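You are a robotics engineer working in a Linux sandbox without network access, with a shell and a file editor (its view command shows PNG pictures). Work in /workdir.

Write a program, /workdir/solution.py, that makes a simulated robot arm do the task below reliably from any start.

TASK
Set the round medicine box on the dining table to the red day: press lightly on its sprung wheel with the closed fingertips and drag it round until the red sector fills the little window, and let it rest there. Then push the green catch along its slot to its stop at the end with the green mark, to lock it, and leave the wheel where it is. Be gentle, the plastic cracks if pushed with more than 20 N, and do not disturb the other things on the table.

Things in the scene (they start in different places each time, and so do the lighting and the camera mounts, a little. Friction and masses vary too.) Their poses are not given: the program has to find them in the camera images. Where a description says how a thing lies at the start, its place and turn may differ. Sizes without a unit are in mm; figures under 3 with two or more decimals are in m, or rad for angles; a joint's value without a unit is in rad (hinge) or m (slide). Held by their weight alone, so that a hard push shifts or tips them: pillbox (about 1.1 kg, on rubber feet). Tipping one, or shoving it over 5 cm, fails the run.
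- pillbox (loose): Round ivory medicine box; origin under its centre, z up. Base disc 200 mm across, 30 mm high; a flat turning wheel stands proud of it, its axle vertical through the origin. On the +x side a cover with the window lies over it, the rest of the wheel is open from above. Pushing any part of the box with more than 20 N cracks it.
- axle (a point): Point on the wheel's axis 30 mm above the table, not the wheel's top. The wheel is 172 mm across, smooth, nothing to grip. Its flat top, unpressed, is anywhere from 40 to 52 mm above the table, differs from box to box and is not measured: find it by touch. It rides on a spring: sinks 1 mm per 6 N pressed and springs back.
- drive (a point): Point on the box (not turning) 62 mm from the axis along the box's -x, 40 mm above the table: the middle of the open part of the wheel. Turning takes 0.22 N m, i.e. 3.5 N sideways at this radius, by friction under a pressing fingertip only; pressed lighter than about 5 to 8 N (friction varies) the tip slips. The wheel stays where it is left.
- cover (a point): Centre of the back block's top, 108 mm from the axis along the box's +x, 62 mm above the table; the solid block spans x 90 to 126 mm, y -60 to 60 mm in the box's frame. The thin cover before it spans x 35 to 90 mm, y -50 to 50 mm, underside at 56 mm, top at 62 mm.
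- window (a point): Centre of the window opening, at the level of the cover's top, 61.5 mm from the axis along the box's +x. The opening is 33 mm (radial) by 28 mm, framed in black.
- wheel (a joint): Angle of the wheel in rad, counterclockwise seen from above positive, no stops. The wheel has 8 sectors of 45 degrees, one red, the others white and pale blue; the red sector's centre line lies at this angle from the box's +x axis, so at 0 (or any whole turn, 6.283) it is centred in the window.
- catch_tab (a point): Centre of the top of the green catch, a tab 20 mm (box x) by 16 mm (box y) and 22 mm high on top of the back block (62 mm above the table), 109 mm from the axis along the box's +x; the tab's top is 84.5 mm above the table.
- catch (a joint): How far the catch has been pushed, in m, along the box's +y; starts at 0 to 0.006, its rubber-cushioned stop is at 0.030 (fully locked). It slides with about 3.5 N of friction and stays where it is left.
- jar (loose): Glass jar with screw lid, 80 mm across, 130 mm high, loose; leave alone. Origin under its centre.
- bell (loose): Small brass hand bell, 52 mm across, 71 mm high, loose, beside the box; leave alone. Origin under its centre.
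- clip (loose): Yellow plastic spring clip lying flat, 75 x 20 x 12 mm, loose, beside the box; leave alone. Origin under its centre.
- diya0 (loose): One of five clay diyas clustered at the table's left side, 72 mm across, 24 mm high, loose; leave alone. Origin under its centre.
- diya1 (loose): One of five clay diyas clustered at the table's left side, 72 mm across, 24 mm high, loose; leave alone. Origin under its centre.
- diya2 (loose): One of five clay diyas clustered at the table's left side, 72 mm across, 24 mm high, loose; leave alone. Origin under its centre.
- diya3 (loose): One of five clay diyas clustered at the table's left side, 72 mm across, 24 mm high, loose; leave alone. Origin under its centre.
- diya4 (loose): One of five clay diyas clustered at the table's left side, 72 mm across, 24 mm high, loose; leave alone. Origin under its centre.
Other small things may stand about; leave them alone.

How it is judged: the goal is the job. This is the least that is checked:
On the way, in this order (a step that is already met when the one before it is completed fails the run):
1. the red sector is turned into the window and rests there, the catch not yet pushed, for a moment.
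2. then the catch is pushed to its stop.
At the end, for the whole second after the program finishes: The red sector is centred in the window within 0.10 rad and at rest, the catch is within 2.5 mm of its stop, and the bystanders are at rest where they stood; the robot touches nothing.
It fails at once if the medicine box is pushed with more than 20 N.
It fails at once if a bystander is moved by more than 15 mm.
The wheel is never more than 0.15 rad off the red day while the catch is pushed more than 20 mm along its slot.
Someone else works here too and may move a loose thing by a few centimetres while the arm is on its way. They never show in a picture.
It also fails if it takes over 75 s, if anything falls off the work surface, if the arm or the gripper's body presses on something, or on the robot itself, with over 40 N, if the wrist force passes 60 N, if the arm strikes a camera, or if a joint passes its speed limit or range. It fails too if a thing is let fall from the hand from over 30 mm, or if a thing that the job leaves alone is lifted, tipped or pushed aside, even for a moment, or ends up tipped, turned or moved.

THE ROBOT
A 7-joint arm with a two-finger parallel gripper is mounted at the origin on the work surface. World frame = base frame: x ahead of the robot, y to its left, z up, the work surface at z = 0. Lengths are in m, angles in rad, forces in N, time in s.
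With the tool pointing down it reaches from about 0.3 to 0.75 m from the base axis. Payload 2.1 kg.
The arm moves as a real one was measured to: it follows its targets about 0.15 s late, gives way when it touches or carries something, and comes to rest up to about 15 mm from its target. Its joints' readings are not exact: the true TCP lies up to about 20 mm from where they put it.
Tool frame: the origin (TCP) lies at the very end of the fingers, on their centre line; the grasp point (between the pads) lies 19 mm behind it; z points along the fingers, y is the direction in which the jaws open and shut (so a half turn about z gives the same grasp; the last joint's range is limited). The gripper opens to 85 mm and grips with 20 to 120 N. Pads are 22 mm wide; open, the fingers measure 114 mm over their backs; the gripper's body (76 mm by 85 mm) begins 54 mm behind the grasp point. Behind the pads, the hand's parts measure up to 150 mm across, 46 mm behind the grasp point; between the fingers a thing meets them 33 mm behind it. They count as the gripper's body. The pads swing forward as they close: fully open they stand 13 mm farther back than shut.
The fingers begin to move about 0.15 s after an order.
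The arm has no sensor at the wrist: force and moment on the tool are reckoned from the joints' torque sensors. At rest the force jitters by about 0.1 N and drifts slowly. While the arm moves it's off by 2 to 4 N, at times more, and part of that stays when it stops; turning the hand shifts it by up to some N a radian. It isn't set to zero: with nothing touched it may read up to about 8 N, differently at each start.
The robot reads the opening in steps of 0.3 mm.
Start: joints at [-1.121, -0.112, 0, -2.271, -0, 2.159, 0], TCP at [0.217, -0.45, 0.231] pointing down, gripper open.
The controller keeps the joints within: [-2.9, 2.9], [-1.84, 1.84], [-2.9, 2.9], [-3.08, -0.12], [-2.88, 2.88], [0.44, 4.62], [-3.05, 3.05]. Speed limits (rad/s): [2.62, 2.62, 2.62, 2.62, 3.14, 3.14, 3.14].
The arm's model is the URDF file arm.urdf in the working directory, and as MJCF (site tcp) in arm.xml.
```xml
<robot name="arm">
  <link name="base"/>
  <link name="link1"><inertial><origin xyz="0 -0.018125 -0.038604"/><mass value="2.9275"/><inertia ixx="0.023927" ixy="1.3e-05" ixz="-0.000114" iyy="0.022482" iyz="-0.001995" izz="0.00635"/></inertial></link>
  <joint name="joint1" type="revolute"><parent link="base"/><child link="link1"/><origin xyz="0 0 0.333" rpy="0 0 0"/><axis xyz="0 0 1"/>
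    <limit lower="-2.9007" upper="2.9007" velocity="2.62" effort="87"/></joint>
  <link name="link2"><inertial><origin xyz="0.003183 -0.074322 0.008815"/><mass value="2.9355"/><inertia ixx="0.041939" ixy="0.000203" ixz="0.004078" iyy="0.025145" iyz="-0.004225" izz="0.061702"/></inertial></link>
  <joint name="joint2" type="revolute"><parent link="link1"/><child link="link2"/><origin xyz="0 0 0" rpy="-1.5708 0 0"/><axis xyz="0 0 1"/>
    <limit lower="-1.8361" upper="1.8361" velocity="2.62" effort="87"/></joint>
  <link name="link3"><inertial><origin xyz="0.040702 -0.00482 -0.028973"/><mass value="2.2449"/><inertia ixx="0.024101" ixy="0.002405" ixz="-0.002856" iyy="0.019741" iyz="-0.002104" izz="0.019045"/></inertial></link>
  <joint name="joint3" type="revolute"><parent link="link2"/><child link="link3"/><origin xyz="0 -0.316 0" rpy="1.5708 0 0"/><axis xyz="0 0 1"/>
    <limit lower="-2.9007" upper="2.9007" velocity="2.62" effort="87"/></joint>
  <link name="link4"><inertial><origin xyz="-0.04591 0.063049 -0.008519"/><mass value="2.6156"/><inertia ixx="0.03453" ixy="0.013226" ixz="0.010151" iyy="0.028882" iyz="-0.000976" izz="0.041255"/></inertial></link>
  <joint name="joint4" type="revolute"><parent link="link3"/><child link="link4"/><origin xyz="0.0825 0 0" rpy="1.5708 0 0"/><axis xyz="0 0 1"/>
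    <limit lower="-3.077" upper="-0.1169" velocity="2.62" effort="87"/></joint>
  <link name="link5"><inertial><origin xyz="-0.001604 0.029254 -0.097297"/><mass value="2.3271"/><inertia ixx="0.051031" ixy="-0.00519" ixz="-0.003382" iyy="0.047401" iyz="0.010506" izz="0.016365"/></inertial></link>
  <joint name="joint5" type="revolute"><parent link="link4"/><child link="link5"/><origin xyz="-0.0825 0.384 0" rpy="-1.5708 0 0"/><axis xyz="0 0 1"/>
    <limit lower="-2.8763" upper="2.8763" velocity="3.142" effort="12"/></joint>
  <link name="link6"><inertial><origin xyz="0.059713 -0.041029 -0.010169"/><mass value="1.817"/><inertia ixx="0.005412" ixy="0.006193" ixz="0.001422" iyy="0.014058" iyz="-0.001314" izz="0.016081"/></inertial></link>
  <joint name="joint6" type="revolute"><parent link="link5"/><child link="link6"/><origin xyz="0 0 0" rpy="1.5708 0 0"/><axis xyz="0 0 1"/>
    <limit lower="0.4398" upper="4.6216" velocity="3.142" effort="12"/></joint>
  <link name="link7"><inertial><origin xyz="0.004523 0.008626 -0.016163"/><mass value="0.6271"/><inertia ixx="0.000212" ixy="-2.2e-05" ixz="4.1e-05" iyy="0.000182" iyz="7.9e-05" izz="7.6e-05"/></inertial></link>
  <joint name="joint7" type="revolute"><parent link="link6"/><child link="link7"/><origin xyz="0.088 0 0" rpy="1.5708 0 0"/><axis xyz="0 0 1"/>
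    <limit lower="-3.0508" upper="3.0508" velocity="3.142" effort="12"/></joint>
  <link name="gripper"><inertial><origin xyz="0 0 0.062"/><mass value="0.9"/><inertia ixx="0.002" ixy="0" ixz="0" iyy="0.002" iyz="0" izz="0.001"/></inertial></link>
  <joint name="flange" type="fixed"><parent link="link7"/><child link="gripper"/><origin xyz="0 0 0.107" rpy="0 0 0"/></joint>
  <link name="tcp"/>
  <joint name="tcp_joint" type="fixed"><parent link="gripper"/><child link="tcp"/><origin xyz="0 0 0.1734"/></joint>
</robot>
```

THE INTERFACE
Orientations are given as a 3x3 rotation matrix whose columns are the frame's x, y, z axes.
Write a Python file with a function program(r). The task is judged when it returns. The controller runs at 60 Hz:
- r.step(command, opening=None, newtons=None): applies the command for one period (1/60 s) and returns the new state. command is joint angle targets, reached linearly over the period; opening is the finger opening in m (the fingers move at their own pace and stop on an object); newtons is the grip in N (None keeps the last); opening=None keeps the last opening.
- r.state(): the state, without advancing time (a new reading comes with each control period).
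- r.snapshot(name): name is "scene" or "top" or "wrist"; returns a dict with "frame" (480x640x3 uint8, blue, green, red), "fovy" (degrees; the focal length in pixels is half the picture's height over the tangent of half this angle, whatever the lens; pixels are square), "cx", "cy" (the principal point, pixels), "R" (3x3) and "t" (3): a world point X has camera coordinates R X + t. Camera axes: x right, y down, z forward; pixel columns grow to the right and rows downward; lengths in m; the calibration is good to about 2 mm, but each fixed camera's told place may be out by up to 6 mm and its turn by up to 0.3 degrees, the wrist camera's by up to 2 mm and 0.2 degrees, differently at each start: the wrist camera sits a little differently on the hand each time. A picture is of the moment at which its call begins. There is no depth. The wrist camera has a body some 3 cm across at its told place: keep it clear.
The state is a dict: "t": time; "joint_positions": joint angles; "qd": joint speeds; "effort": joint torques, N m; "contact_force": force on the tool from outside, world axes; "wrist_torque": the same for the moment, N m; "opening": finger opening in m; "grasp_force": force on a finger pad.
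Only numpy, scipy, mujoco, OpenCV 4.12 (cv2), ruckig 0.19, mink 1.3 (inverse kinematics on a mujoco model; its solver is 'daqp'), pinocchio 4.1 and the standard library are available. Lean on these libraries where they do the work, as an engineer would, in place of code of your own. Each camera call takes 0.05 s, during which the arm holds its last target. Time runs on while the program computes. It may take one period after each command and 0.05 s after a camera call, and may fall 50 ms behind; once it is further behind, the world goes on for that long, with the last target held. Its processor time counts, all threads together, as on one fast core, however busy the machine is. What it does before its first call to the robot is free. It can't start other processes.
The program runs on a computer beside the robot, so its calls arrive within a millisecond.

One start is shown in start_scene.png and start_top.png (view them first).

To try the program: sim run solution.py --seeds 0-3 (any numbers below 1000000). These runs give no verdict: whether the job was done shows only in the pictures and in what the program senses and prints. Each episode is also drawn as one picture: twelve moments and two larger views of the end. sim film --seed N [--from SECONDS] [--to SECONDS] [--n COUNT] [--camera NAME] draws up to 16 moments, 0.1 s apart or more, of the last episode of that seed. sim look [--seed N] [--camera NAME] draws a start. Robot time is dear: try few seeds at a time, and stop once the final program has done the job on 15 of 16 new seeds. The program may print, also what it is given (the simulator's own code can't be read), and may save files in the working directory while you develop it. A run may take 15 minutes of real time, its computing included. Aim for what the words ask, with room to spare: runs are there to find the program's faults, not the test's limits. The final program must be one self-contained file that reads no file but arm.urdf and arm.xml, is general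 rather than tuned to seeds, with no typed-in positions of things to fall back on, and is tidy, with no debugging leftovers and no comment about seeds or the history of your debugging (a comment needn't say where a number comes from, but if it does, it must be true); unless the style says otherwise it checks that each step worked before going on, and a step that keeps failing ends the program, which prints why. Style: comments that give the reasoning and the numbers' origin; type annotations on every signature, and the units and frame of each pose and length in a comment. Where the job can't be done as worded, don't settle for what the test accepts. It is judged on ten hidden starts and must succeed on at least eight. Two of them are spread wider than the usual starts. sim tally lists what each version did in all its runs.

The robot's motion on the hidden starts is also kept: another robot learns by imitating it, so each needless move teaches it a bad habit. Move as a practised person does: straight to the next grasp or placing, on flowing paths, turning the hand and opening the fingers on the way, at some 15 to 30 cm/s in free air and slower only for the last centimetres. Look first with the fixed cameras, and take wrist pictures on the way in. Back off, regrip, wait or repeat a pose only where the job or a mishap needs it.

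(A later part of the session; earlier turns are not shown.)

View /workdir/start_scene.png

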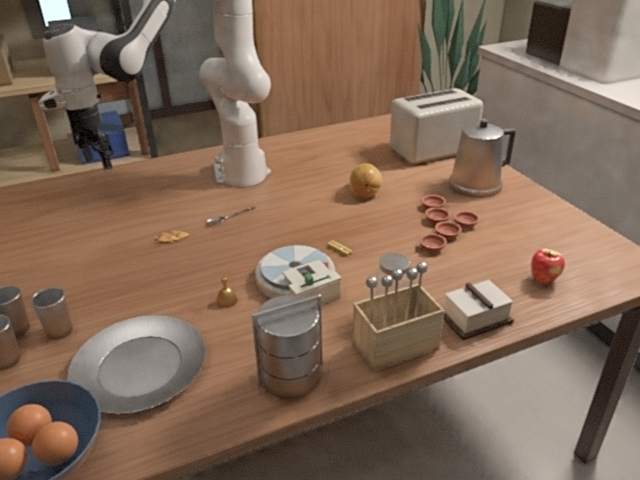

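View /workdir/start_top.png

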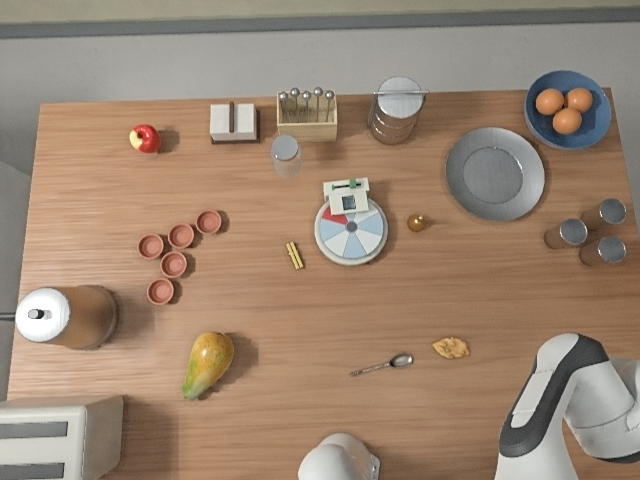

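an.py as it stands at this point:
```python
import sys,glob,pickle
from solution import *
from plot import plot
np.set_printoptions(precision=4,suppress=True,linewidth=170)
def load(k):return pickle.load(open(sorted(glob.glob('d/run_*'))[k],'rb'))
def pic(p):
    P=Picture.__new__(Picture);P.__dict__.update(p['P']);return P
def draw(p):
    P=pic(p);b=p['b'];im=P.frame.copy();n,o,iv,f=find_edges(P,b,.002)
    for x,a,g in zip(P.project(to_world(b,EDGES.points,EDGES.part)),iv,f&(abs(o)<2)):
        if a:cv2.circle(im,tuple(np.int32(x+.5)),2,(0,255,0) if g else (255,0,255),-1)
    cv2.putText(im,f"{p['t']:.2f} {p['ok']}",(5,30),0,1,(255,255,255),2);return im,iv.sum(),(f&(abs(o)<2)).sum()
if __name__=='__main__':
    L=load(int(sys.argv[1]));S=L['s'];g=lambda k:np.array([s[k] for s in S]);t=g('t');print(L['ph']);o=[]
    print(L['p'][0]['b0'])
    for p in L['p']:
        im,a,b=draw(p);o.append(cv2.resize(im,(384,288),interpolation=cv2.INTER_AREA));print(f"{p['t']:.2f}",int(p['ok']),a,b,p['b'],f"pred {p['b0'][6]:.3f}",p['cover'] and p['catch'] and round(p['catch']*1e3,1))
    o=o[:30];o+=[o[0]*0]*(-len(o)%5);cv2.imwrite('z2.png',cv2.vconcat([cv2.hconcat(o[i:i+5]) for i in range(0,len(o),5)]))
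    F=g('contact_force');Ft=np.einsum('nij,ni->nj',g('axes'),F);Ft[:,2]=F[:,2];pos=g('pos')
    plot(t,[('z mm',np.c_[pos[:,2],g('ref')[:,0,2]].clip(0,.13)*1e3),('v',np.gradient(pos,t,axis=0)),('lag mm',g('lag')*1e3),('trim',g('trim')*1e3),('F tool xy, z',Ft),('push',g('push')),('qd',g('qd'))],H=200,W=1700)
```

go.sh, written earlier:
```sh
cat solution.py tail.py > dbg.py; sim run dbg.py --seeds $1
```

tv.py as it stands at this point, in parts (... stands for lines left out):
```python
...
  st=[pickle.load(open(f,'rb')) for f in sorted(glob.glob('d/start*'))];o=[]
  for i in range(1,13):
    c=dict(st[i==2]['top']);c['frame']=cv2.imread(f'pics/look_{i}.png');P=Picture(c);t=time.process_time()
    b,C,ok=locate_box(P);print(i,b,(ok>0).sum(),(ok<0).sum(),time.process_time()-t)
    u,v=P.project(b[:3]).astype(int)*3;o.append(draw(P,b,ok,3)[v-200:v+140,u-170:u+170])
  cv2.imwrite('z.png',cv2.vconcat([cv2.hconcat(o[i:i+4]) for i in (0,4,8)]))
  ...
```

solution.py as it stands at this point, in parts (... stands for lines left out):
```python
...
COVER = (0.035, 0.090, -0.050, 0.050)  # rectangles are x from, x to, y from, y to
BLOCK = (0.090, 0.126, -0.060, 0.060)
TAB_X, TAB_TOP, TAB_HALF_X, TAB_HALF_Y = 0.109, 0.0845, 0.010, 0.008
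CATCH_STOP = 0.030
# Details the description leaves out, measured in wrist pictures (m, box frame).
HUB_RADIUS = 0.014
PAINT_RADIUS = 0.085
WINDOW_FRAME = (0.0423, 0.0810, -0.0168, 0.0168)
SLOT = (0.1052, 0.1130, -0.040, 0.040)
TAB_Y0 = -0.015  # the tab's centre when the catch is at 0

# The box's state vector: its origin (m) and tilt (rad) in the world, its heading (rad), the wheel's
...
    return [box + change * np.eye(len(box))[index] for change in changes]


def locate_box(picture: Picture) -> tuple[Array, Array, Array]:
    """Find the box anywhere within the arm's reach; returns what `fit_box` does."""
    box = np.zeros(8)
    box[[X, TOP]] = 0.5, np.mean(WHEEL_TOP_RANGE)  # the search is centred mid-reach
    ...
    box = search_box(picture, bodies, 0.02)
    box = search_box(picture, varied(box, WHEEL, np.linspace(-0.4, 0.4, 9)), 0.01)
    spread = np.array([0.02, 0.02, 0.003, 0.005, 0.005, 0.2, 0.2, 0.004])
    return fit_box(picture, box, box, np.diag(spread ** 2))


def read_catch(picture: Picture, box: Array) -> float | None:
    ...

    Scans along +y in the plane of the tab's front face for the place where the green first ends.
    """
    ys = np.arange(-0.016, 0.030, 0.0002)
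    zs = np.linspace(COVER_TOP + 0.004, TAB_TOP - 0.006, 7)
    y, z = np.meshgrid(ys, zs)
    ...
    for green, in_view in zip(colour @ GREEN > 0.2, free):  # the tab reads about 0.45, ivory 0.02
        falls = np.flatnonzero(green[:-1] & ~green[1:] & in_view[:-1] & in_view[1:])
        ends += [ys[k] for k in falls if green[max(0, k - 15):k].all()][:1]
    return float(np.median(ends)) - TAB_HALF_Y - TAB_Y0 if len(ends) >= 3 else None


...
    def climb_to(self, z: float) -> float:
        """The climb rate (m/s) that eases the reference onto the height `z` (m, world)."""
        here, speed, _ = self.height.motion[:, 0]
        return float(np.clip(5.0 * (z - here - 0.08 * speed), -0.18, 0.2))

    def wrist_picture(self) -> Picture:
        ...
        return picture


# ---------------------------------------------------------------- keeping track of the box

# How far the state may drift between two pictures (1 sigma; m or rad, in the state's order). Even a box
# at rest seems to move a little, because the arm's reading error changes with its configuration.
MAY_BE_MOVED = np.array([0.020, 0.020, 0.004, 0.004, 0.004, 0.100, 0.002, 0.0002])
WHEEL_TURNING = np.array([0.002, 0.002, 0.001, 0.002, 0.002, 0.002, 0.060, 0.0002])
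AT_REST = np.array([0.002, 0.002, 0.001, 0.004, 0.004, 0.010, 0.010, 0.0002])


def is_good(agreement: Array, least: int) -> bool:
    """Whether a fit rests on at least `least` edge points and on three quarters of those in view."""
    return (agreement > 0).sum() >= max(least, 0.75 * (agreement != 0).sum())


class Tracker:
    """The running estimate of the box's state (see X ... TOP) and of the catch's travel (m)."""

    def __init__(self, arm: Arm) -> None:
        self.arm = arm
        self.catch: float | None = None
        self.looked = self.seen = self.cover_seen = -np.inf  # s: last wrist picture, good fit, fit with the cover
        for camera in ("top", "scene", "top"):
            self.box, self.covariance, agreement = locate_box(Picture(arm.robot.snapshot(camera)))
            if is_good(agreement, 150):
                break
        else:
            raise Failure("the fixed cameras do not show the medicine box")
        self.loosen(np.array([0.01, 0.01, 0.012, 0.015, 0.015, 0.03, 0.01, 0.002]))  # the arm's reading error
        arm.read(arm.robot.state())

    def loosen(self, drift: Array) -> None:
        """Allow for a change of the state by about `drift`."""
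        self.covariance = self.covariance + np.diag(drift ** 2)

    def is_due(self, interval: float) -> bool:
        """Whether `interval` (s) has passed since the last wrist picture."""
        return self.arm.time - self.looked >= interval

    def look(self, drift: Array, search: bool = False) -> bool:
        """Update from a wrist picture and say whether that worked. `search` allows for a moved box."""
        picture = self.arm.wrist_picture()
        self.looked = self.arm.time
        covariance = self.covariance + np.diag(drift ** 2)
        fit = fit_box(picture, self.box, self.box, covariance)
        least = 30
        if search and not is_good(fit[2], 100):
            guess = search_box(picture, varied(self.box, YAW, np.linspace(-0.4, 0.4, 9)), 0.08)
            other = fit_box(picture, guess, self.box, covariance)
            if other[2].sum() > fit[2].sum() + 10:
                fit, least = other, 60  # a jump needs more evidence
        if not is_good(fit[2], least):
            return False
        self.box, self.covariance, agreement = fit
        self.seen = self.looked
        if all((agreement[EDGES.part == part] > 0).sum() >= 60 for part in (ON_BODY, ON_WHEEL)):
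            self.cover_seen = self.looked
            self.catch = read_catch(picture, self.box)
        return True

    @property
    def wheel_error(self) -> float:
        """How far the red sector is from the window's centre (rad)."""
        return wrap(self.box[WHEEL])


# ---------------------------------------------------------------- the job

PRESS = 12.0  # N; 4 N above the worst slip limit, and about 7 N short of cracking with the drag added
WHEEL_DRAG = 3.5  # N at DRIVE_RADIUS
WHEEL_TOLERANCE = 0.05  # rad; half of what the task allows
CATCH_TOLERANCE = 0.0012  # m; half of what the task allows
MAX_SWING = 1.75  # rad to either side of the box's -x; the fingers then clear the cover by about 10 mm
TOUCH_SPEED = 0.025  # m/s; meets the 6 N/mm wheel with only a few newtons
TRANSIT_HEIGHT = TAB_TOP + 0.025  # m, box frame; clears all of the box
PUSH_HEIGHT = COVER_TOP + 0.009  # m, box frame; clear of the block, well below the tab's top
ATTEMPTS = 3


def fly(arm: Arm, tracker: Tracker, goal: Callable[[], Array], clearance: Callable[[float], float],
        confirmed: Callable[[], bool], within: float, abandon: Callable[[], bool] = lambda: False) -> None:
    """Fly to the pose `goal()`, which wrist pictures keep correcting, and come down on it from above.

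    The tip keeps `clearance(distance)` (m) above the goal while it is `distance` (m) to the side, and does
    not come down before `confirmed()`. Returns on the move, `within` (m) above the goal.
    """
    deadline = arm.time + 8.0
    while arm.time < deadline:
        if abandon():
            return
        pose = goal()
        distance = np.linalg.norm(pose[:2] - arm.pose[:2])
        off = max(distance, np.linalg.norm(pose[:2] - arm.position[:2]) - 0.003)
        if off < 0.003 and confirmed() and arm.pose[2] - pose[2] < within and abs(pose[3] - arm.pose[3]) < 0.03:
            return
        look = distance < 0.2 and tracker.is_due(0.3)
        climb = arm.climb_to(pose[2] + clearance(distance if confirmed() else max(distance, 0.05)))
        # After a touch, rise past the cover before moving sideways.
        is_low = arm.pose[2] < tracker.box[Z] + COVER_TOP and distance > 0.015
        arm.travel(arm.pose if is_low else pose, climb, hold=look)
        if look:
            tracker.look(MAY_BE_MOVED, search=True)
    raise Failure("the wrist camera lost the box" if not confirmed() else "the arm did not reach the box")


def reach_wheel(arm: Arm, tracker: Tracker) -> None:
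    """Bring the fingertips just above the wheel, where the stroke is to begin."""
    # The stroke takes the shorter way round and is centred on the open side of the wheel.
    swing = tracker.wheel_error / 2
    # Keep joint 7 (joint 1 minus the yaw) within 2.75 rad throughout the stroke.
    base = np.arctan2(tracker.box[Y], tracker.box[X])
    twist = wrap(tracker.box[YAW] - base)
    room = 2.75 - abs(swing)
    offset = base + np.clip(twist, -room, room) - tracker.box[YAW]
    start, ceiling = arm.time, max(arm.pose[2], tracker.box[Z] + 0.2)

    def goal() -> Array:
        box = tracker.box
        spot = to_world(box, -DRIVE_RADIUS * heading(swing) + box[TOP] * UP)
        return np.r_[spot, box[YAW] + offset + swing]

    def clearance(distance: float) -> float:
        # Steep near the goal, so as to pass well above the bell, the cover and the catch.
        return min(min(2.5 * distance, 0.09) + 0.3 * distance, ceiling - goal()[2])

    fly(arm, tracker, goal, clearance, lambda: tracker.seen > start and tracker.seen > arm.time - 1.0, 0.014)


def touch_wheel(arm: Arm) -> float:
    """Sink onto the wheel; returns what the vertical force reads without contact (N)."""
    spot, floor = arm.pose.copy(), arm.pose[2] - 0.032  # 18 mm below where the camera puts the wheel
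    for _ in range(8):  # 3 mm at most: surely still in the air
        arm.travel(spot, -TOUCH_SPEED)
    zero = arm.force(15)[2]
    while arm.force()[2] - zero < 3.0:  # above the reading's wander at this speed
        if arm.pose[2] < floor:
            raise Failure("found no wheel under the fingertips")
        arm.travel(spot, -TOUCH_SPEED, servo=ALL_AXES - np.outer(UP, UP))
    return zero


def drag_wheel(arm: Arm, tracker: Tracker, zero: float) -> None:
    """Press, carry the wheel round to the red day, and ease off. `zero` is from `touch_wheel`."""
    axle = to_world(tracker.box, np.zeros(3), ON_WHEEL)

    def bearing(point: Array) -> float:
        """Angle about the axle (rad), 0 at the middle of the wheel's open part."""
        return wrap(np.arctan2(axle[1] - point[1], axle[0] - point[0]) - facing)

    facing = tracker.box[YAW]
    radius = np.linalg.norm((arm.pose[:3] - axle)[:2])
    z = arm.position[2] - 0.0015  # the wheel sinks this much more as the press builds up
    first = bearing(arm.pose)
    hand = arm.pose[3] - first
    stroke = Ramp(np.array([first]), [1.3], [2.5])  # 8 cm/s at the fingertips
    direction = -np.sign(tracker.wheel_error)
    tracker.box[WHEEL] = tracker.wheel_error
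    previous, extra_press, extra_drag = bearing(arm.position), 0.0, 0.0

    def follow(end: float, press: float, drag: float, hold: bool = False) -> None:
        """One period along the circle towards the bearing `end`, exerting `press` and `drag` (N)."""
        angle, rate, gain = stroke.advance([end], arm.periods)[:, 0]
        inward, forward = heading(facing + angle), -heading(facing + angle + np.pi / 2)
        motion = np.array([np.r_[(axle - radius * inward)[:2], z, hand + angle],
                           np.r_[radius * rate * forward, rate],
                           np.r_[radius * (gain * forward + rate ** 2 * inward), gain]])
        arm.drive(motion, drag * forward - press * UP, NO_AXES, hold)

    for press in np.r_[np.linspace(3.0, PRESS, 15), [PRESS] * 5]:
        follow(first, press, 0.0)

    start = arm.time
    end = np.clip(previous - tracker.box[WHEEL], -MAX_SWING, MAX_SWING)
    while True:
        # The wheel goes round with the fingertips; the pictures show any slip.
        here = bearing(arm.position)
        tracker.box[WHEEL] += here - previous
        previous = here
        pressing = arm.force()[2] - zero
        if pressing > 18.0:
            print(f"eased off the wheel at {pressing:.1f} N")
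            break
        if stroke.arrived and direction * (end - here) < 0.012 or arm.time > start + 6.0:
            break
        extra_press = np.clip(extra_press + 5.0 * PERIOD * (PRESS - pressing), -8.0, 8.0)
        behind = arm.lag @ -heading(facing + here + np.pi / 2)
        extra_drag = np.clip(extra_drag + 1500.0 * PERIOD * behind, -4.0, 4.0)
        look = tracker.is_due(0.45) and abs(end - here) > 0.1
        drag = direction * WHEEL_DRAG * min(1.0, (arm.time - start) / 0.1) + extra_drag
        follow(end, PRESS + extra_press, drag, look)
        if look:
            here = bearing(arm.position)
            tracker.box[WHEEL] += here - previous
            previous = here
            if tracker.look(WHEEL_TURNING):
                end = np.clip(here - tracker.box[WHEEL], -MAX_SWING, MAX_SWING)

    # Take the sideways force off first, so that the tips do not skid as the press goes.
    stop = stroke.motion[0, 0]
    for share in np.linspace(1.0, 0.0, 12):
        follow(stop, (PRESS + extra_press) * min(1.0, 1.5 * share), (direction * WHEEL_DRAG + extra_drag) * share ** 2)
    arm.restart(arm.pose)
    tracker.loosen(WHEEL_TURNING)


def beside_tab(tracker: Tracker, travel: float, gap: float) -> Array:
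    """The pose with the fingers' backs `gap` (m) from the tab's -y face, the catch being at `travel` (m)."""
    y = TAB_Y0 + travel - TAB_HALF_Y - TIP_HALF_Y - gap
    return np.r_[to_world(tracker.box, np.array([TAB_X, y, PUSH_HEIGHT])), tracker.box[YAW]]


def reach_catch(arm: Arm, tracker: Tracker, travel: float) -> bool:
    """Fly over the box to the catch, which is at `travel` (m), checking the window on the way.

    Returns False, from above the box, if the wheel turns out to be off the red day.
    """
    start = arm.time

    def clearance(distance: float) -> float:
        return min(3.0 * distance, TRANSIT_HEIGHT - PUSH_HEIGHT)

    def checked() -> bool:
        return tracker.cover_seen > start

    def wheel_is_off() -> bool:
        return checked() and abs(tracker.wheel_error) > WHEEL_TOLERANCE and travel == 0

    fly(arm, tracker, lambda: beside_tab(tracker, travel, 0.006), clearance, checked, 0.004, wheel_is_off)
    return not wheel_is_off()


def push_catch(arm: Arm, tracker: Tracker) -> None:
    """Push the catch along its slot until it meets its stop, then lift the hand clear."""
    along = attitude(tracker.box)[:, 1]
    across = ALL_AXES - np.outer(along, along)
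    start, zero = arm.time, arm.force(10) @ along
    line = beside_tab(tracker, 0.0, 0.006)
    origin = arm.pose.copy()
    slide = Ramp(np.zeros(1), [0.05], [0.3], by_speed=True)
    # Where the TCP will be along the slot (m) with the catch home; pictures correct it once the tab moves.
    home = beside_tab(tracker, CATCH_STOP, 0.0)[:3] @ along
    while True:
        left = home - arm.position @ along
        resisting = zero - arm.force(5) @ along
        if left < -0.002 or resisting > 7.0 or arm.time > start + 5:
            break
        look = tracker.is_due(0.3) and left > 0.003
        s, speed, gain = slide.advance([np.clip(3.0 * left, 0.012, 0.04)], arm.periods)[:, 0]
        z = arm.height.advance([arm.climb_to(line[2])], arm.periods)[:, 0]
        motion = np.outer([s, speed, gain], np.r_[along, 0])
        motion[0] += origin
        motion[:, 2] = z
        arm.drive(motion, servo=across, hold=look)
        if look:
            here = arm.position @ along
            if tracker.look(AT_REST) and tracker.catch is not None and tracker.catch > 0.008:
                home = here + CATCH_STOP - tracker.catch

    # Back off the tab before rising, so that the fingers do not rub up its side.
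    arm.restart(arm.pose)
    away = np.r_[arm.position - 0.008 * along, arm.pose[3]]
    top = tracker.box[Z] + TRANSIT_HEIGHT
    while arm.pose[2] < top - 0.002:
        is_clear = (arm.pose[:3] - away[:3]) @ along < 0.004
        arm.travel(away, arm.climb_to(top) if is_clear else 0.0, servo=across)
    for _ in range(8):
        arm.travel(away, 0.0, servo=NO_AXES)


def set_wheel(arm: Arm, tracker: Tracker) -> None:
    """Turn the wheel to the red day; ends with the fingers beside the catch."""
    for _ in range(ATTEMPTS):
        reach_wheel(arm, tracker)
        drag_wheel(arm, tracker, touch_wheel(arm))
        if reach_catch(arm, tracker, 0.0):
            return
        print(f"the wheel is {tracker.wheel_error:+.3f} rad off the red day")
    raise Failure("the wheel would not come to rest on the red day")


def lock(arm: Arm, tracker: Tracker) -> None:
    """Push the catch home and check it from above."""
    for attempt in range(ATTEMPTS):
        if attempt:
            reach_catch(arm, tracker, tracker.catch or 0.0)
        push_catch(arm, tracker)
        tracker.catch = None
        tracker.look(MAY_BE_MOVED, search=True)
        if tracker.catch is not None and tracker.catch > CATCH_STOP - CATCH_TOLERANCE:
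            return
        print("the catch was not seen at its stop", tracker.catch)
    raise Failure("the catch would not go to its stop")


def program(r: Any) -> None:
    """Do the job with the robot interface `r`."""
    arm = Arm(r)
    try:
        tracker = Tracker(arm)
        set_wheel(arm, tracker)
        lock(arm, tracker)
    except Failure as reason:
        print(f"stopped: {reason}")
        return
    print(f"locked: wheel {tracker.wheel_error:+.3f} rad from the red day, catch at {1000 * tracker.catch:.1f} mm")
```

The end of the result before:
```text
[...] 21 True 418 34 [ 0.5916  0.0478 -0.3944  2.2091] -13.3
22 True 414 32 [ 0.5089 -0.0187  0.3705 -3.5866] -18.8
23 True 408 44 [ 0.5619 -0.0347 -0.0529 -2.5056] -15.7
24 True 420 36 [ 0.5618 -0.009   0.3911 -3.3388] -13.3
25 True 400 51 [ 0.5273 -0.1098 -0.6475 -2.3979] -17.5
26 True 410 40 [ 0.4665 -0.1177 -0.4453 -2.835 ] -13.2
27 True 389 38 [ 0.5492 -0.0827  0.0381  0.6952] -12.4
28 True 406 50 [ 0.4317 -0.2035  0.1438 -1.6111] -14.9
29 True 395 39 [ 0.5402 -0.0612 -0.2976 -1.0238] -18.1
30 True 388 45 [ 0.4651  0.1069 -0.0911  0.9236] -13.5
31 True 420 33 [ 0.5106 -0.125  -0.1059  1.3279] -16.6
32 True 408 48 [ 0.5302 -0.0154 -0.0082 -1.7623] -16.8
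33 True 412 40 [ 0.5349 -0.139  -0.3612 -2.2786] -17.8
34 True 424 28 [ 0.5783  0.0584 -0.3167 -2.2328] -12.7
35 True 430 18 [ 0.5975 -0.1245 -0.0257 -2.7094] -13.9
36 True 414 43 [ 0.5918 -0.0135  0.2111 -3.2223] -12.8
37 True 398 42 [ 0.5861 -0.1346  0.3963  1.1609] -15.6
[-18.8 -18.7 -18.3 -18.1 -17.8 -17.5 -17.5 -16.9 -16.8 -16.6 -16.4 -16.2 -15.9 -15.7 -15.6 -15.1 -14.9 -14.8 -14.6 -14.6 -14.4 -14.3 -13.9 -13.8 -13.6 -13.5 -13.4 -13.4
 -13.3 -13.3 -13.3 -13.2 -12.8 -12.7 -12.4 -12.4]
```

```bash
cd /workdir; python - <<'E'
s=open('solution.py').read()
def rep(a,b):
    global s
    assert s.count(a)==1,a
    s=s.replace(a,b)
rep("TAB_Y0 = -0.015  # the tab's centre when the catch is at 0","TAB_Y0 = -0.020  # the tab's centre when the catch is at 0\nTAB_BEVEL = 0.0004  # how much too narrow its rounded corner makes the tab look")
rep("ys = np.arange(-0.016, 0.030, 0.0002)","ys = np.arange(-0.020, 0.026, 0.0002)  # ends short of the green mark")
rep("float(np.median(ends)) - TAB_HALF_Y","float(np.median(ends)) + TAB_BEVEL - TAB_HALF_Y")
rep('''def locate_box(picture: Picture) -> tuple[Array, Array, Array]:
    """Find the box anywhere within the arm's reach; returns what `fit_box` does."""''','''def locate_box(picture: Picture, doubt: Array) -> tuple[Array, Array, Array]:
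    """Find the box anywhere within the arm's reach; returns what `fit_box` does.

    `doubt` is the error that the camera's told pose may put on the state (1 sigma, m or rad).
    """''')
rep("np.diag(spread ** 2))\n","np.diag(spread ** 2 + doubt ** 2))\n")
rep("5.0 * (z - here - 0.08 * speed)","5.0 * (z - here - 0.1 * speed)")
i=s.index("# ---------------------------------------------------------------- keeping track")
s=s[:i]+'''# ---------------------------------------------------------------- keeping track of the box

# How far the state may change between two pictures (1 sigma; m or rad, in the state's order). Even a box
# at rest seems to move a little, because the arm's reading error changes with its configuration.
MAY_BE_MOVED = np.array([0.020, 0.020, 0.004, 0.004, 0.004, 0.100, 0.002, 0.0002])
WHEEL_TURNING = np.array([0.002, 0.002, 0.001, 0.002, 0.002, 0.002, 0.060, 0.0002])
AT_REST = np.array([0.002, 0.002, 0.001, 0.004, 0.004, 0.010, 0.010, 0.0002])
# Between a fixed camera and the wrist camera lies the arm's whole reading error, up to 20 mm.
READING_ERROR = np.array([0.010, 0.010, 0.012, 0.015, 0.015, 0.030, 0.010, 0.002])


def is_good(agreement: Array, least: int) -> bool:
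    """Whether a fit rests on at least `least` edge points and on 70 % of those in view."""
    return (agreement > 0).sum() >= max(least, 0.7 * (agreement != 0).sum())


class Tracker:
    """The running estimate of the box's state (see X ... TOP) and of the catch's travel (m)."""

    def __init__(self, arm: Arm) -> None:
        self.arm = arm
        self.catch: float | None = None  # from the latest wrist picture, if that showed it
        self.looked = self.seen = self.cover_seen = -np.inf  # s: last wrist picture, good fit, fit with the cover
        for camera in ("top", "scene", "top"):
            self.box, self.covariance, agreement = locate_box(Picture(arm.robot.snapshot(camera)), np.zeros(8))
            if is_good(agreement, 150):
                break
        else:
            raise Failure("the fixed cameras do not show the medicine box")
        self.loosen(READING_ERROR)
        arm.read(arm.robot.state())

    @property
    def wheel_error(self) -> float:
        """How far the red sector is from the window's centre (rad)."""
        return wrap(self.box[WHEEL])

    def loosen(self, drift: Array) -> None:
        """Allow for a change of the state by about `drift`."""
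        self.covariance = self.covariance + np.diag(drift ** 2)

    def is_due(self, interval: float) -> bool:
        """Whether `interval` (s) has passed since the last wrist picture."""
        return self.arm.time - self.looked >= interval

    def look(self, drift: Array, search: bool = False) -> bool:
        """Update from a wrist picture and say whether that worked. `search` allows for a moved box."""
        self.looked, self.catch = self.arm.time, None
        picture = self.arm.wrist_picture()
        covariance = self.covariance + np.diag(drift ** 2)
        fit = fit_box(picture, self.box, self.box, covariance)
        least = 20  # with the fingers on the wheel only some 30 points are in view
        if search and not is_good(fit[2], 100):
            guess = search_box(picture, varied(self.box, YAW, np.linspace(-0.4, 0.4, 9)), 0.08)
            other = fit_box(picture, guess, self.box, covariance)
            if other[2].sum() > fit[2].sum() + 10:
                fit, least = other, 50  # a jump needs more evidence
        if not is_good(fit[2], least):
            return False
        self.box, self.covariance, agreement = fit
        self.seen = self.looked
        if all((agreement[EDGES.part == part] > 0).sum() >= 50 for part in (ON_BODY, ON_WHEEL)):
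            self.cover_seen = self.looked
            self.catch = read_catch(picture, self.box)
        return True

    def find_again(self) -> None:
        """Rise to where the wrist camera takes in the whole box, and search for it from scratch."""
        arm = self.arm
        print("lost sight of the box; looking for it from above")
        lookout = np.r_[to_world(self.box, np.array([0.06, 0.0, 0.23])), self.box[YAW]]
        while np.abs(arm.pose - lookout).max() > 0.003:
            is_high = arm.pose[2] > 0.16  # above the 130 mm jar
            arm.travel(lookout if is_high else arm.pose, arm.climb_to(lookout[2]))
        box, covariance, agreement = locate_box(arm.wrist_picture(), READING_ERROR)
        if not is_good(agreement, 150):
            raise Failure("the wrist camera cannot find the medicine box")
        box[YAW] = self.box[YAW] + wrap(box[YAW] - self.box[YAW])
        self.box, self.covariance = box, covariance
        arm.read(arm.robot.state())
        self.looked = self.seen = self.cover_seen = arm.time


# ---------------------------------------------------------------- the job

PRESS = 11.5  # N; 3.5 N above the worst slip limit, and with the drag added still 7 N short of cracking
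WHEEL_DRAG = 3.5  # N at DRIVE_RADIUS
WHEEL_TOLERANCE = 0.06  # rad; the task allows 0.10 and the check is good to about 0.01
CATCH_TOLERANCE = 0.0015  # m; the task allows 2.5 mm and the check is good to about 0.5 mm
MAX_SWING = 1.75  # rad to either side of the box's -x; the fingers then clear the cover by about 10 mm
TOUCH_SPEED = 0.025  # m/s; meets the 6 N/mm wheel with only a few newtons
TRANSIT_HEIGHT = TAB_TOP + 0.022  # m, box frame; clears all of the box
PUSH_HEIGHT = COVER_TOP + 0.009  # m, box frame; clear of the block, well below the tab's top
TAB_GAP = 0.005  # m between finger and tab on coming down; the wrist camera's mount may be 2 mm out
ATTEMPTS = 3


def fly(arm: Arm, tracker: Tracker, goal: Callable[[], Array], clearance: Callable[[float], float],
        confirmed: Callable[[], bool], within: float, abandon: Callable[[], bool] = lambda: False) -> None:
    """Fly to the pose `goal()`, which wrist pictures keep correcting, and come down on it from above.

    The tip keeps `clearance(distance)` (m) above the goal while it is `distance` (m) to the side, and does
    not come down before `confirmed()`. Returns on the move, `within` (m) above the goal, or on `abandon()`.
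    """
    deadline, hovered = arm.time + 14.0, 0
    while not abandon():
        if arm.time > deadline:
            raise Failure("could not get the fingers into place over the box")
        pose = goal()
        distance = np.linalg.norm(pose[:2] - arm.pose[:2])
        in_line = (distance < 0.003 and np.linalg.norm(pose[:2] - arm.position[:2]) < 0.005
                   and abs(pose[3] - arm.pose[3]) < 0.03)
        if in_line and confirmed() and arm.pose[2] - pose[2] < within:
            return
        hovered = hovered + 1 if in_line and not confirmed() else 0
        if hovered * PERIOD > 0.6:
            tracker.find_again()
            continue
        # The 2 mm dead band keeps small corrections from interrupting the descent.
        climb = arm.climb_to(pose[2] + clearance(max(distance - 0.002, 0.0 if confirmed() else 0.06)))
        if tracker.seen < tracker.looked and arm.pose[2] < 0.17:
            climb = max(climb, 0.0)  # the last picture did not fit: no lower until one does
        # Coming off the wheel, rise past the cover before moving sideways.
        is_low = arm.pose[2] < tracker.box[Z] + COVER_TOP and distance > 0.015
        look = distance < 0.2 and not is_low and tracker.is_due(0.3)
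        arm.travel(arm.pose if is_low else pose, climb, hold=look)
        if look:
            tracker.look(MAY_BE_MOVED, search=True)


def reach_wheel(arm: Arm, tracker: Tracker) -> None:
    """Bring the fingertips to 14 mm above the wheel, where the stroke is to begin."""
    # The stroke takes the shorter way round and is centred on the open side of the wheel.
    swing = tracker.wheel_error / 2
    # The tool's x axis points at the axle, unless joint 7 (joint 1 minus the yaw) would pass 2.75 rad.
    base = np.arctan2(tracker.box[Y], tracker.box[X])
    room = 2.75 - abs(swing)
    offset = base + np.clip(wrap(tracker.box[YAW] - base), -room, room) - tracker.box[YAW]
    start, ceiling = arm.time, max(arm.pose[2], 0.16)

    def goal() -> Array:
        box = tracker.box
        return np.r_[to_world(box, -DRIVE_RADIUS * heading(swing) + box[TOP] * UP), box[YAW] + offset + swing]

    def clearance(distance: float) -> float:
        # Steep near the goal, so as to pass well above the bell, the cover and the catch.
        return min(min(2.5 * distance, 0.09) + 0.3 * distance, ceiling - goal()[2])

    fly(arm, tracker, goal, clearance, lambda: tracker.seen > max(start, arm.time - 1.0), 0.014)


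def touch_wheel(arm: Arm) -> float:
    """Sink onto the wheel; returns what the vertical force reads without contact (N)."""
    spot, floor = arm.pose.copy(), arm.pose[2] - 0.030  # 16 mm below where the camera puts the wheel
    for _ in range(8):  # about 5 mm: still in the air
        arm.travel(spot, -TOUCH_SPEED)
    zero = arm.force(15)[2]
    while arm.force()[2] - zero < 3.0:  # above the reading's wander at this speed
        if arm.pose[2] < floor:
            raise Failure("found no wheel under the fingertips")
        arm.travel(spot, -TOUCH_SPEED, servo=ALL_AXES - np.outer(UP, UP))
    return zero


def drag_wheel(arm: Arm, tracker: Tracker, zero: float) -> None:
    """Press, carry the wheel round to the red day, and ease off. `zero` is from `touch_wheel`."""
    axle, facing = to_world(tracker.box, np.zeros(3), ON_WHEEL), tracker.box[YAW]

    def bearing(point: Array) -> float:
        """A world point's angle about the axle (rad), 0 at the middle of the wheel's open part."""
        return wrap(np.arctan2(axle[1] - point[1], axle[0] - point[0]) - facing)

    def forward(angle: float) -> Array:
        """The counterclockwise direction (world) at a bearing."""
        return heading(facing + angle - np.pi / 2)

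    radius = np.linalg.norm((arm.pose[:3] - axle)[:2])
    z = arm.position[2] - 0.0015  # at 6 N/mm the wheel sinks this much more as the press builds up
    first = bearing(arm.pose)
    hand = arm.pose[3] - first
    stroke = Ramp(np.array([first]), [1.2], [2.5])  # 7 cm/s at the fingertips

    def follow(end: float, press: float, drag: float, hold: bool = False) -> None:
        """One period along the circle towards the bearing `end`, exerting `press` and `drag` (N)."""
        angle, rate, gain = stroke.advance([end], arm.periods)[:, 0]
        inward = heading(facing + angle)
        motion = np.array([np.r_[(axle - radius * inward)[:2], z, hand + angle],
                           np.r_[radius * rate * forward(angle), rate],
                           np.r_[radius * (gain * forward(angle) + rate ** 2 * inward), gain]])
        arm.drive(motion, drag * forward(angle) - press * UP, NO_AXES, hold)

    for press in np.r_[np.linspace(3.0, PRESS, 12), [PRESS] * 5]:
        follow(first, press, 0.0)

    # The wheel goes round with the fingertips, so it is on the red day when they are at the bearing `aim`.
    # Pictures on the way show any slip and move `aim`.
    aim, direction = bearing(arm.position) - tracker.wheel_error, -np.sign(tracker.wheel_error)
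    start, press, drag, extra_drag = arm.time, PRESS, 0.0, 0.0
    while True:
        end, here = np.clip(aim, -MAX_SWING, MAX_SWING), bearing(arm.position)
        pressing = arm.force()[2] - zero
        if pressing > 17.0 or arm.time > start + 6.0:
            print(f"broke off the stroke after {arm.time - start:.1f} s, pressing with {pressing:.1f} N")
            break
        if arm.time > start and stroke.arrived and direction * (end - here) < 0.012:
            break
        # Integral terms take up the joints' friction; both are slow against the arm's delay.
        press = np.clip(press + 5.0 * PERIOD * (PRESS - pressing), PRESS - 8.0, PRESS + 6.0)
        extra_drag = np.clip(extra_drag + 1500.0 * PERIOD * arm.lag @ forward(here), -4.0, 4.0)
        drag = direction * WHEEL_DRAG * min(1.0, (arm.time - start) / 0.1) + extra_drag
        look = tracker.is_due(0.45) and arm.time > start + 0.3 and abs(end - here) > 0.1
        follow(end, press, drag, look)
        if look:
            here = bearing(arm.position)
            tracker.box[WHEEL] = here - aim
            tracker.look(WHEEL_TURNING)
            aim = here - tracker.box[WHEEL]

    # Take the sideways force off first, so that the tips do not skid as the press goes.
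    stop = stroke.motion[0, 0]
    for share in np.linspace(1.0, 0.0, 12):
        follow(stop, press * min(1.0, 1.5 * share), drag * share ** 2)
    arm.restart(arm.pose)
    tracker.box[WHEEL] = bearing(arm.position) - aim
    tracker.loosen(WHEEL_TURNING)


def beside_tab(box: Array, travel: float, gap: float) -> Array:
    """The pose with a finger's back `gap` (m) from the tab's -y face, the catch being at `travel` (m).

    The jaws' axis lies along the slot, which keeps the knuckles over the box and the window in view.
    """
    y = TAB_Y0 + travel - TAB_HALF_Y - TIP_HALF_Y - gap
    return np.r_[to_world(box, np.array([TAB_X, y, PUSH_HEIGHT])), box[YAW]]


def reach_catch(arm: Arm, tracker: Tracker, travel: float) -> bool:
    """Fly over the box and come down behind the catch, which is at `travel` (m) or further.

    The window is checked on the way: returns False, still in the air, if the wheel is off the red day.
    """
    start = arm.time

    def checked() -> bool:
        return tracker.cover_seen > start

    def wheel_is_off() -> bool:
        return checked() and abs(tracker.wheel_error) > WHEEL_TOLERANCE

    fly(arm, tracker, lambda: beside_tab(tracker.box, travel, TAB_GAP),
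        lambda distance: min(4.0 * distance, TRANSIT_HEIGHT - PUSH_HEIGHT), checked, 0.005, wheel_is_off)
    return not wheel_is_off()


def push_catch(arm: Arm, tracker: Tracker) -> None:
    """Push the catch along its slot to its stop, and rise clear of it.

    The box itself slides at little more than the catch's friction, less than the force reading's error.
    So the push ends by sight, and the force is only a guard.
    """
    along = attitude(tracker.box)[:, 1]
    across = ALL_AXES - np.outer(along, along)
    start, zero, origin = arm.time, arm.force(10) @ along, arm.pose.copy()
    slide = Ramp(np.zeros(1), [0.05], [0.3], by_speed=True)
    home = beside_tab(tracker.box, CATCH_STOP, 0.0)
    end = home[:3] @ along  # m along the slot: where the TCP will be with the catch at its stop
    # At the final 12 mm/s the delayed arm runs on for 1 mm, which seats the catch in its cushion.
    while (left := end - arm.position @ along) > 0.0005:
        if zero - arm.force(5) @ along > 12.0 or arm.time > start + 4.0:
            print(f"the catch resists with {1000 * left:.0f} mm to go")
            break
        look = tracker.is_due(0.25) and left > 0.002
        motion = np.outer(slide.advance([np.clip(3.0 * left, 0.012, 0.04)], arm.periods), np.r_[along, 0])
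        motion[0] += origin
        motion[:, 2] = arm.height.advance([arm.climb_to(home[2])], arm.periods)[:, 0]
        arm.drive(motion, servo=across, hold=look)
        if look and tracker.look(AT_REST) and tracker.catch is not None:
            # If the finger is on the tab, the tab's remaining travel is the finger's too.
            seen_end = tracker.taken_at @ along + CATCH_STOP - tracker.catch
            if seen_end > home[:3] @ along - 0.003:
                end = seen_end

    # Back off the tab before rising, so that the finger does not rub up its side.
    arm.restart(arm.pose)
    away = np.r_[arm.position - 0.005 * along, arm.pose[3]]
    while (arm.pose - away)[:3] @ along > 0.003:
        arm.travel(away, 0.0, servo=across)
    rise(arm, away, to_world(tracker.box, np.array([TAB_X, 0.0, TRANSIT_HEIGHT]))[2])


def rise(arm: Arm, over: Array, z: float) -> None:
    """Come to rest at the height `z` (m, world) above the pose `over`."""
    while arm.pose[2] < z - 0.002:
        arm.travel(over, arm.climb_to(z))
    for _ in range(6):
        arm.travel(over, 0.0)


def set_and_lock(arm: Arm, tracker: Tracker) -> None:
    """Turn the wheel, then push the catch; each is checked by sight and tried again if it fell short."""
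    for _ in range(ATTEMPTS):
        reach_wheel(arm, tracker)
        drag_wheel(arm, tracker, touch_wheel(arm))
        if reach_catch(arm, tracker, 0.0):
            break
        print(f"the wheel is {tracker.wheel_error:+.3f} rad off the red day")
    else:
        raise Failure("the wheel would not come to rest on the red day")

    for attempt in range(ATTEMPTS):
        if attempt and not reach_catch(arm, tracker, tracker.catch or 0.0):
            raise Failure("the wheel left the red day while the catch was being pushed")
        push_catch(arm, tracker)
        tracker.look(MAY_BE_MOVED, search=True)
        if tracker.catch is not None and tracker.catch > CATCH_STOP - CATCH_TOLERANCE:
            break
        print("the catch is not seen at its stop")
    else:
        raise Failure("the catch would not go to its stop")
    print(f"locked: wheel {tracker.wheel_error:+.3f} rad from the red day, catch at {1000 * tracker.catch:.1f} mm")


def program(r: Any) -> None:
    """Do the job with the robot interface `r`."""
    arm = Arm(r)
    try:
        set_and_lock(arm, Tracker(arm))
    except Failure as reason:
        print(f"stopped: {reason}")
        rise(arm, arm.pose.copy(), 0.15)
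'''
rep("""        if look and tracker.look(AT_REST) and tracker.catch is not None:
            # If the finger is on the tab, the tab's remaining travel is the finger's too.
            seen_end = tracker.taken_at @ along + CATCH_STOP - tracker.catch
            if seen_end > home[:3] @ along - 0.003:
                end = seen_end
""","""        here = arm.position @ along
        if look and tracker.look(AT_REST) and tracker.catch is not None and tracker.catch > found + 0.002:
            end = here + CATCH_STOP - tracker.catch  # the tab is moving: its remaining travel is the finger's
""")
rep("    # At the final 12 mm/s","    found = max(tracker.catch or 0.0, CATCH_START)  # m; the catch is no further than this before the push\n    # At the final 12 mm/s")
rep("CATCH_STOP = 0.030\n","CATCH_START, CATCH_STOP = 0.006, 0.030  # its travel at the start, at most, and at its stop\n")
rep("""            here = bearing(arm.position)
            tracker.box[WHEEL] = here - aim""","""            here = bearing(arm.position)
            tracker.box[WHEEL] = here - aim""")
open('solution.py','w').write(s)
E
sed -i 's/locate_box(P)/locate_box(P,np.zeros(8))/' an.py; sh go.sh 1-3; python an.py -3
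```

View /workdir/z.png

```text
seed 1: ran (18.14 s, 0.21 s of it while the program computed)
  peaks (forces smoothed over 0.04 s; joint_speed as a share of its limit): {'wrist_N': 16.53, 'joint_speed': 0.6}
  printed:
    the catch is not seen at its stop
    the catch is not seen at its stop
    the catch is not seen at its stop
    stopped: the catch would not go to its stop
    d/run_1799226476.60.pk [('reach_wheel', 0.16), ('touch_wheel', 3.11), ('drag_wheel', 3.74), ('reach_catch', 6.91), ('push_catch', 8.57), ('reach_catch', 10.78), ('push_catch', 11.44), ('reach_catch', 13.51), ('push_catch', 14.18)]
seed 2: ran (17.26 s, 0.11 s of it while the program computed)
  peaks (forces smoothed over 0.04 s; joint_speed as a share of its limit): {'wrist_N': 14.84, 'joint_speed': 0.57}
  printed:
    the catch is not seen at its stop
    the catch is not seen at its stop
    the catch is not seen at its stop
    stopped: the catch would not go to its stop
    d/run_1799226482.74.pk [('reach_wheel', 0.16), ('touch_wheel', 3.11), ('drag_wheel', 3.67), ('reach_catch', 6.96), ('push_catch', 8.91), ('reach_catch', 11.36), ('push_catch', 12.11), ('reach_catch', 13.62), ('push_catch', 14.29)]
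seed 3: ran (20.07 s, 0.11 s of it while the program computed)
  peaks (forces smoothed over 0.04 s; joint_speed as a share of its limit): {'wrist_N': 16.36, 'joint_speed': 0.47}
  printed:
    the catch is not seen at its stop
    the catch resists with 15 mm to go
    the catch is not seen at its stop
    the catch is not seen at its stop
    stopped: the catch would not go to its stop
    d/run_1799226481.19.pk [('reach_wheel', 0.16), ('touch_wheel', 2.48), ('drag_wheel', 3.06), ('reach_catch', 5.17), ('push_catch', 6.89), ('reach_catch', 9.21), ('push_catch', 9.88), ('reach_catch', 14.71), ('push_catch', 15.69)]
seed 1 drawn, picture: /workdir/pics/film_7_1.png
seed 2 drawn, picture: /workdir/pics/film_7_2.png
seed 3 drawn, picture: /workdir/pics/film_7_3.png
3 run
[('reach_wheel', 0.1583, ()), ('touch_wheel', 3.1083, ()), ('drag_wheel', 3.7417, (np.float64(0.48113691424055116),)), ('reach_catch', 6.9083, (0.0,)), ('push_catch', 8.575, ()), ('reach_catch', 10.775, (0.003799999999999932,)), ('push_catch', 11.4417, ()), ('reach_catch', 13.5083, (0.0031999999999999355,)), ('push_catch', 14.175, ())]
[ 0.6016  0.0615  0.0038 -0.0008 -0.0024  0.4501  2.2298  0.0447]
1.56 0 0 0 [ 0.6016  0.0615  0.0038 -0.0008 -0.0024  0.4501  2.2298  0.0447] pred 2.230 False
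1.88 0 0 0 [ 0.6016  0.0615  0.0038 -0.0008 -0.0024  0.4501  2.2298  0.0447] pred 2.230 False
2.21 1 148 146 [ 0.6221  0.0411  0.0088 -0.0006 -0.0213  0.4488  2.2249  0.0451] pred 2.230 False
2.52 1 175 174 [ 0.6221  0.0418  0.0076 -0.     -0.0246  0.4505  2.2216  0.0454] pred 2.225 None
2.84 1 60 60 [ 0.6204  0.0434  0.0067 -0.0002 -0.0206  0.4544  2.2219  0.0453] pred 2.222 False
4.36 1 25 24 [ 0.6186  0.045   0.0067 -0.0001 -0.0206  0.4546  2.2034  0.0453] pred 2.188 False
4.83 1 26 24 [ 0.6191  0.0449  0.0064 -0.0002 -0.0209  0.4546  1.7466  0.0453] pred 1.747 False
5.29 1 26 24 [ 0.6193  0.0448  0.0071  0.0013 -0.0199  0.4547  1.1832  0.0453] pred 1.181 False
5.76 1 25 25 [ 0.6191  0.0448  0.0073  0.002  -0.0197  0.4547  0.6236  0.0453] pred 0.631 False
6.22 1 25 24 [ 0.6187  0.0448  0.0074  0.0007 -0.0201  0.4547  0.1006  0.0453] pred 0.119 False
7.19 1 38 34 [ 0.6189  0.0445  0.0081  0.0005 -0.022   0.4457 -0.0083  0.0453] pred -0.006 False
7.53 1 108 101 [ 0.6201  0.0421  0.009  -0.0121 -0.0311  0.4531 -0.0134  0.0455] pred -0.008 False
7.86 1 275 257 [ 0.6212  0.0405  0.0072 -0.0186 -0.0302  0.4497 -0.0104  0.0457] pred -0.013 None
8.18 1 286 269 [ 0.6218  0.0397  0.0054 -0.0257 -0.037   0.4456 -0.0089  0.0453] pred -0.010 5.0
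8.51 1 249 223 [ 0.6216  0.0402  0.0045 -0.027  -0.0409  0.4458 -0.0068  0.0451] pred -0.009 None
8.78 1 235 224 [ 0.6212  0.0409  0.0044 -0.0265 -0.0417  0.4459 -0.0052  0.0449] pred -0.007 2.2
9.04 1 234 209 [ 0.6214  0.041   0.0047 -0.0268 -0.0439  0.4454 -0.0044  0.0449] pred -0.005 4.5
9.31 1 234 215 [ 0.6207  0.0423  0.0048 -0.0259 -0.0447  0.457  -0.0049  0.0448] pred -0.004 5.0
9.57 1 235 223 [ 0.6177  0.0462  0.0049 -0.025  -0.0452  0.5031 -0.0049  0.0448] pred -0.005 5.4
10.72 1 255 240 [ 0.6152  0.0483  0.0049 -0.0253 -0.045   0.5419 -0.0054  0.0448] pred -0.005 3.8
11.04 1 262 245 [ 0.6154  0.0482  0.005  -0.0258 -0.0437  0.5419 -0.0054  0.0449] pred -0.005 None
11.38 1 253 233 [ 0.615   0.0486  0.0048 -0.0248 -0.0433  0.5427 -0.0045  0.0448] pred -0.005 4.6
11.64 1 233 212 [ 0.6146  0.0494  0.0046 -0.0247 -0.0445  0.543  -0.0046  0.0449] pred -0.004 4.8
11.91 1 236 227 [ 0.6147  0.0494  0.0049 -0.024  -0.0443  0.5433 -0.005   0.0449] pred -0.005 5.2
12.18 1 235 223 [ 0.6132  0.0513  0.005  -0.023  -0.0451  0.5623 -0.0055  0.0448] pred -0.005 5.6
12.44 1 236 229 [ 0.6089  0.0555  0.0051 -0.0223 -0.045   0.6174 -0.0049  0.0448] pred -0.006 5.6
13.46 1 253 240 [ 0.6074  0.0558  0.005  -0.0225 -0.0454  0.6388 -0.0052  0.0448] pred -0.005 3.2
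13.78 1 259 241 [ 0.6076  0.0557  0.0051 -0.0231 -0.0443  0.6386 -0.0046  0.0449] pred -0.005 2.0
14.11 1 253 235 [ 0.6072  0.0561  0.0049 -0.0221 -0.0435  0.6392 -0.0043  0.0449] pred -0.005 4.2
14.38 1 233 218 [ 0.6067  0.0568  0.0046 -0.0212 -0.044   0.6402 -0.0045  0.0449] pred -0.004 4.3
14.64 1 234 222 [ 0.6068  0.0569  0.005  -0.0209 -0.0452  0.6398 -0.005   0.0449] pred -0.005 5.3
14.91 1 236 234 [ 0.6055  0.0585  0.0051 -0.0201 -0.0451  0.6565 -0.0053  0.0449] pred -0.005 5.6
15.18 1 236 232 [ 0.6011  0.0622  0.0053 -0.0202 -0.0454  0.7097 -0.0055  0.0448] pred -0.005 5.8
16.19 1 254 239 [ 0.5992  0.0626  0.0052 -0.0201 -0.0449  0.7345 -0.0054  0.0448] pred -0.006 4.5
```

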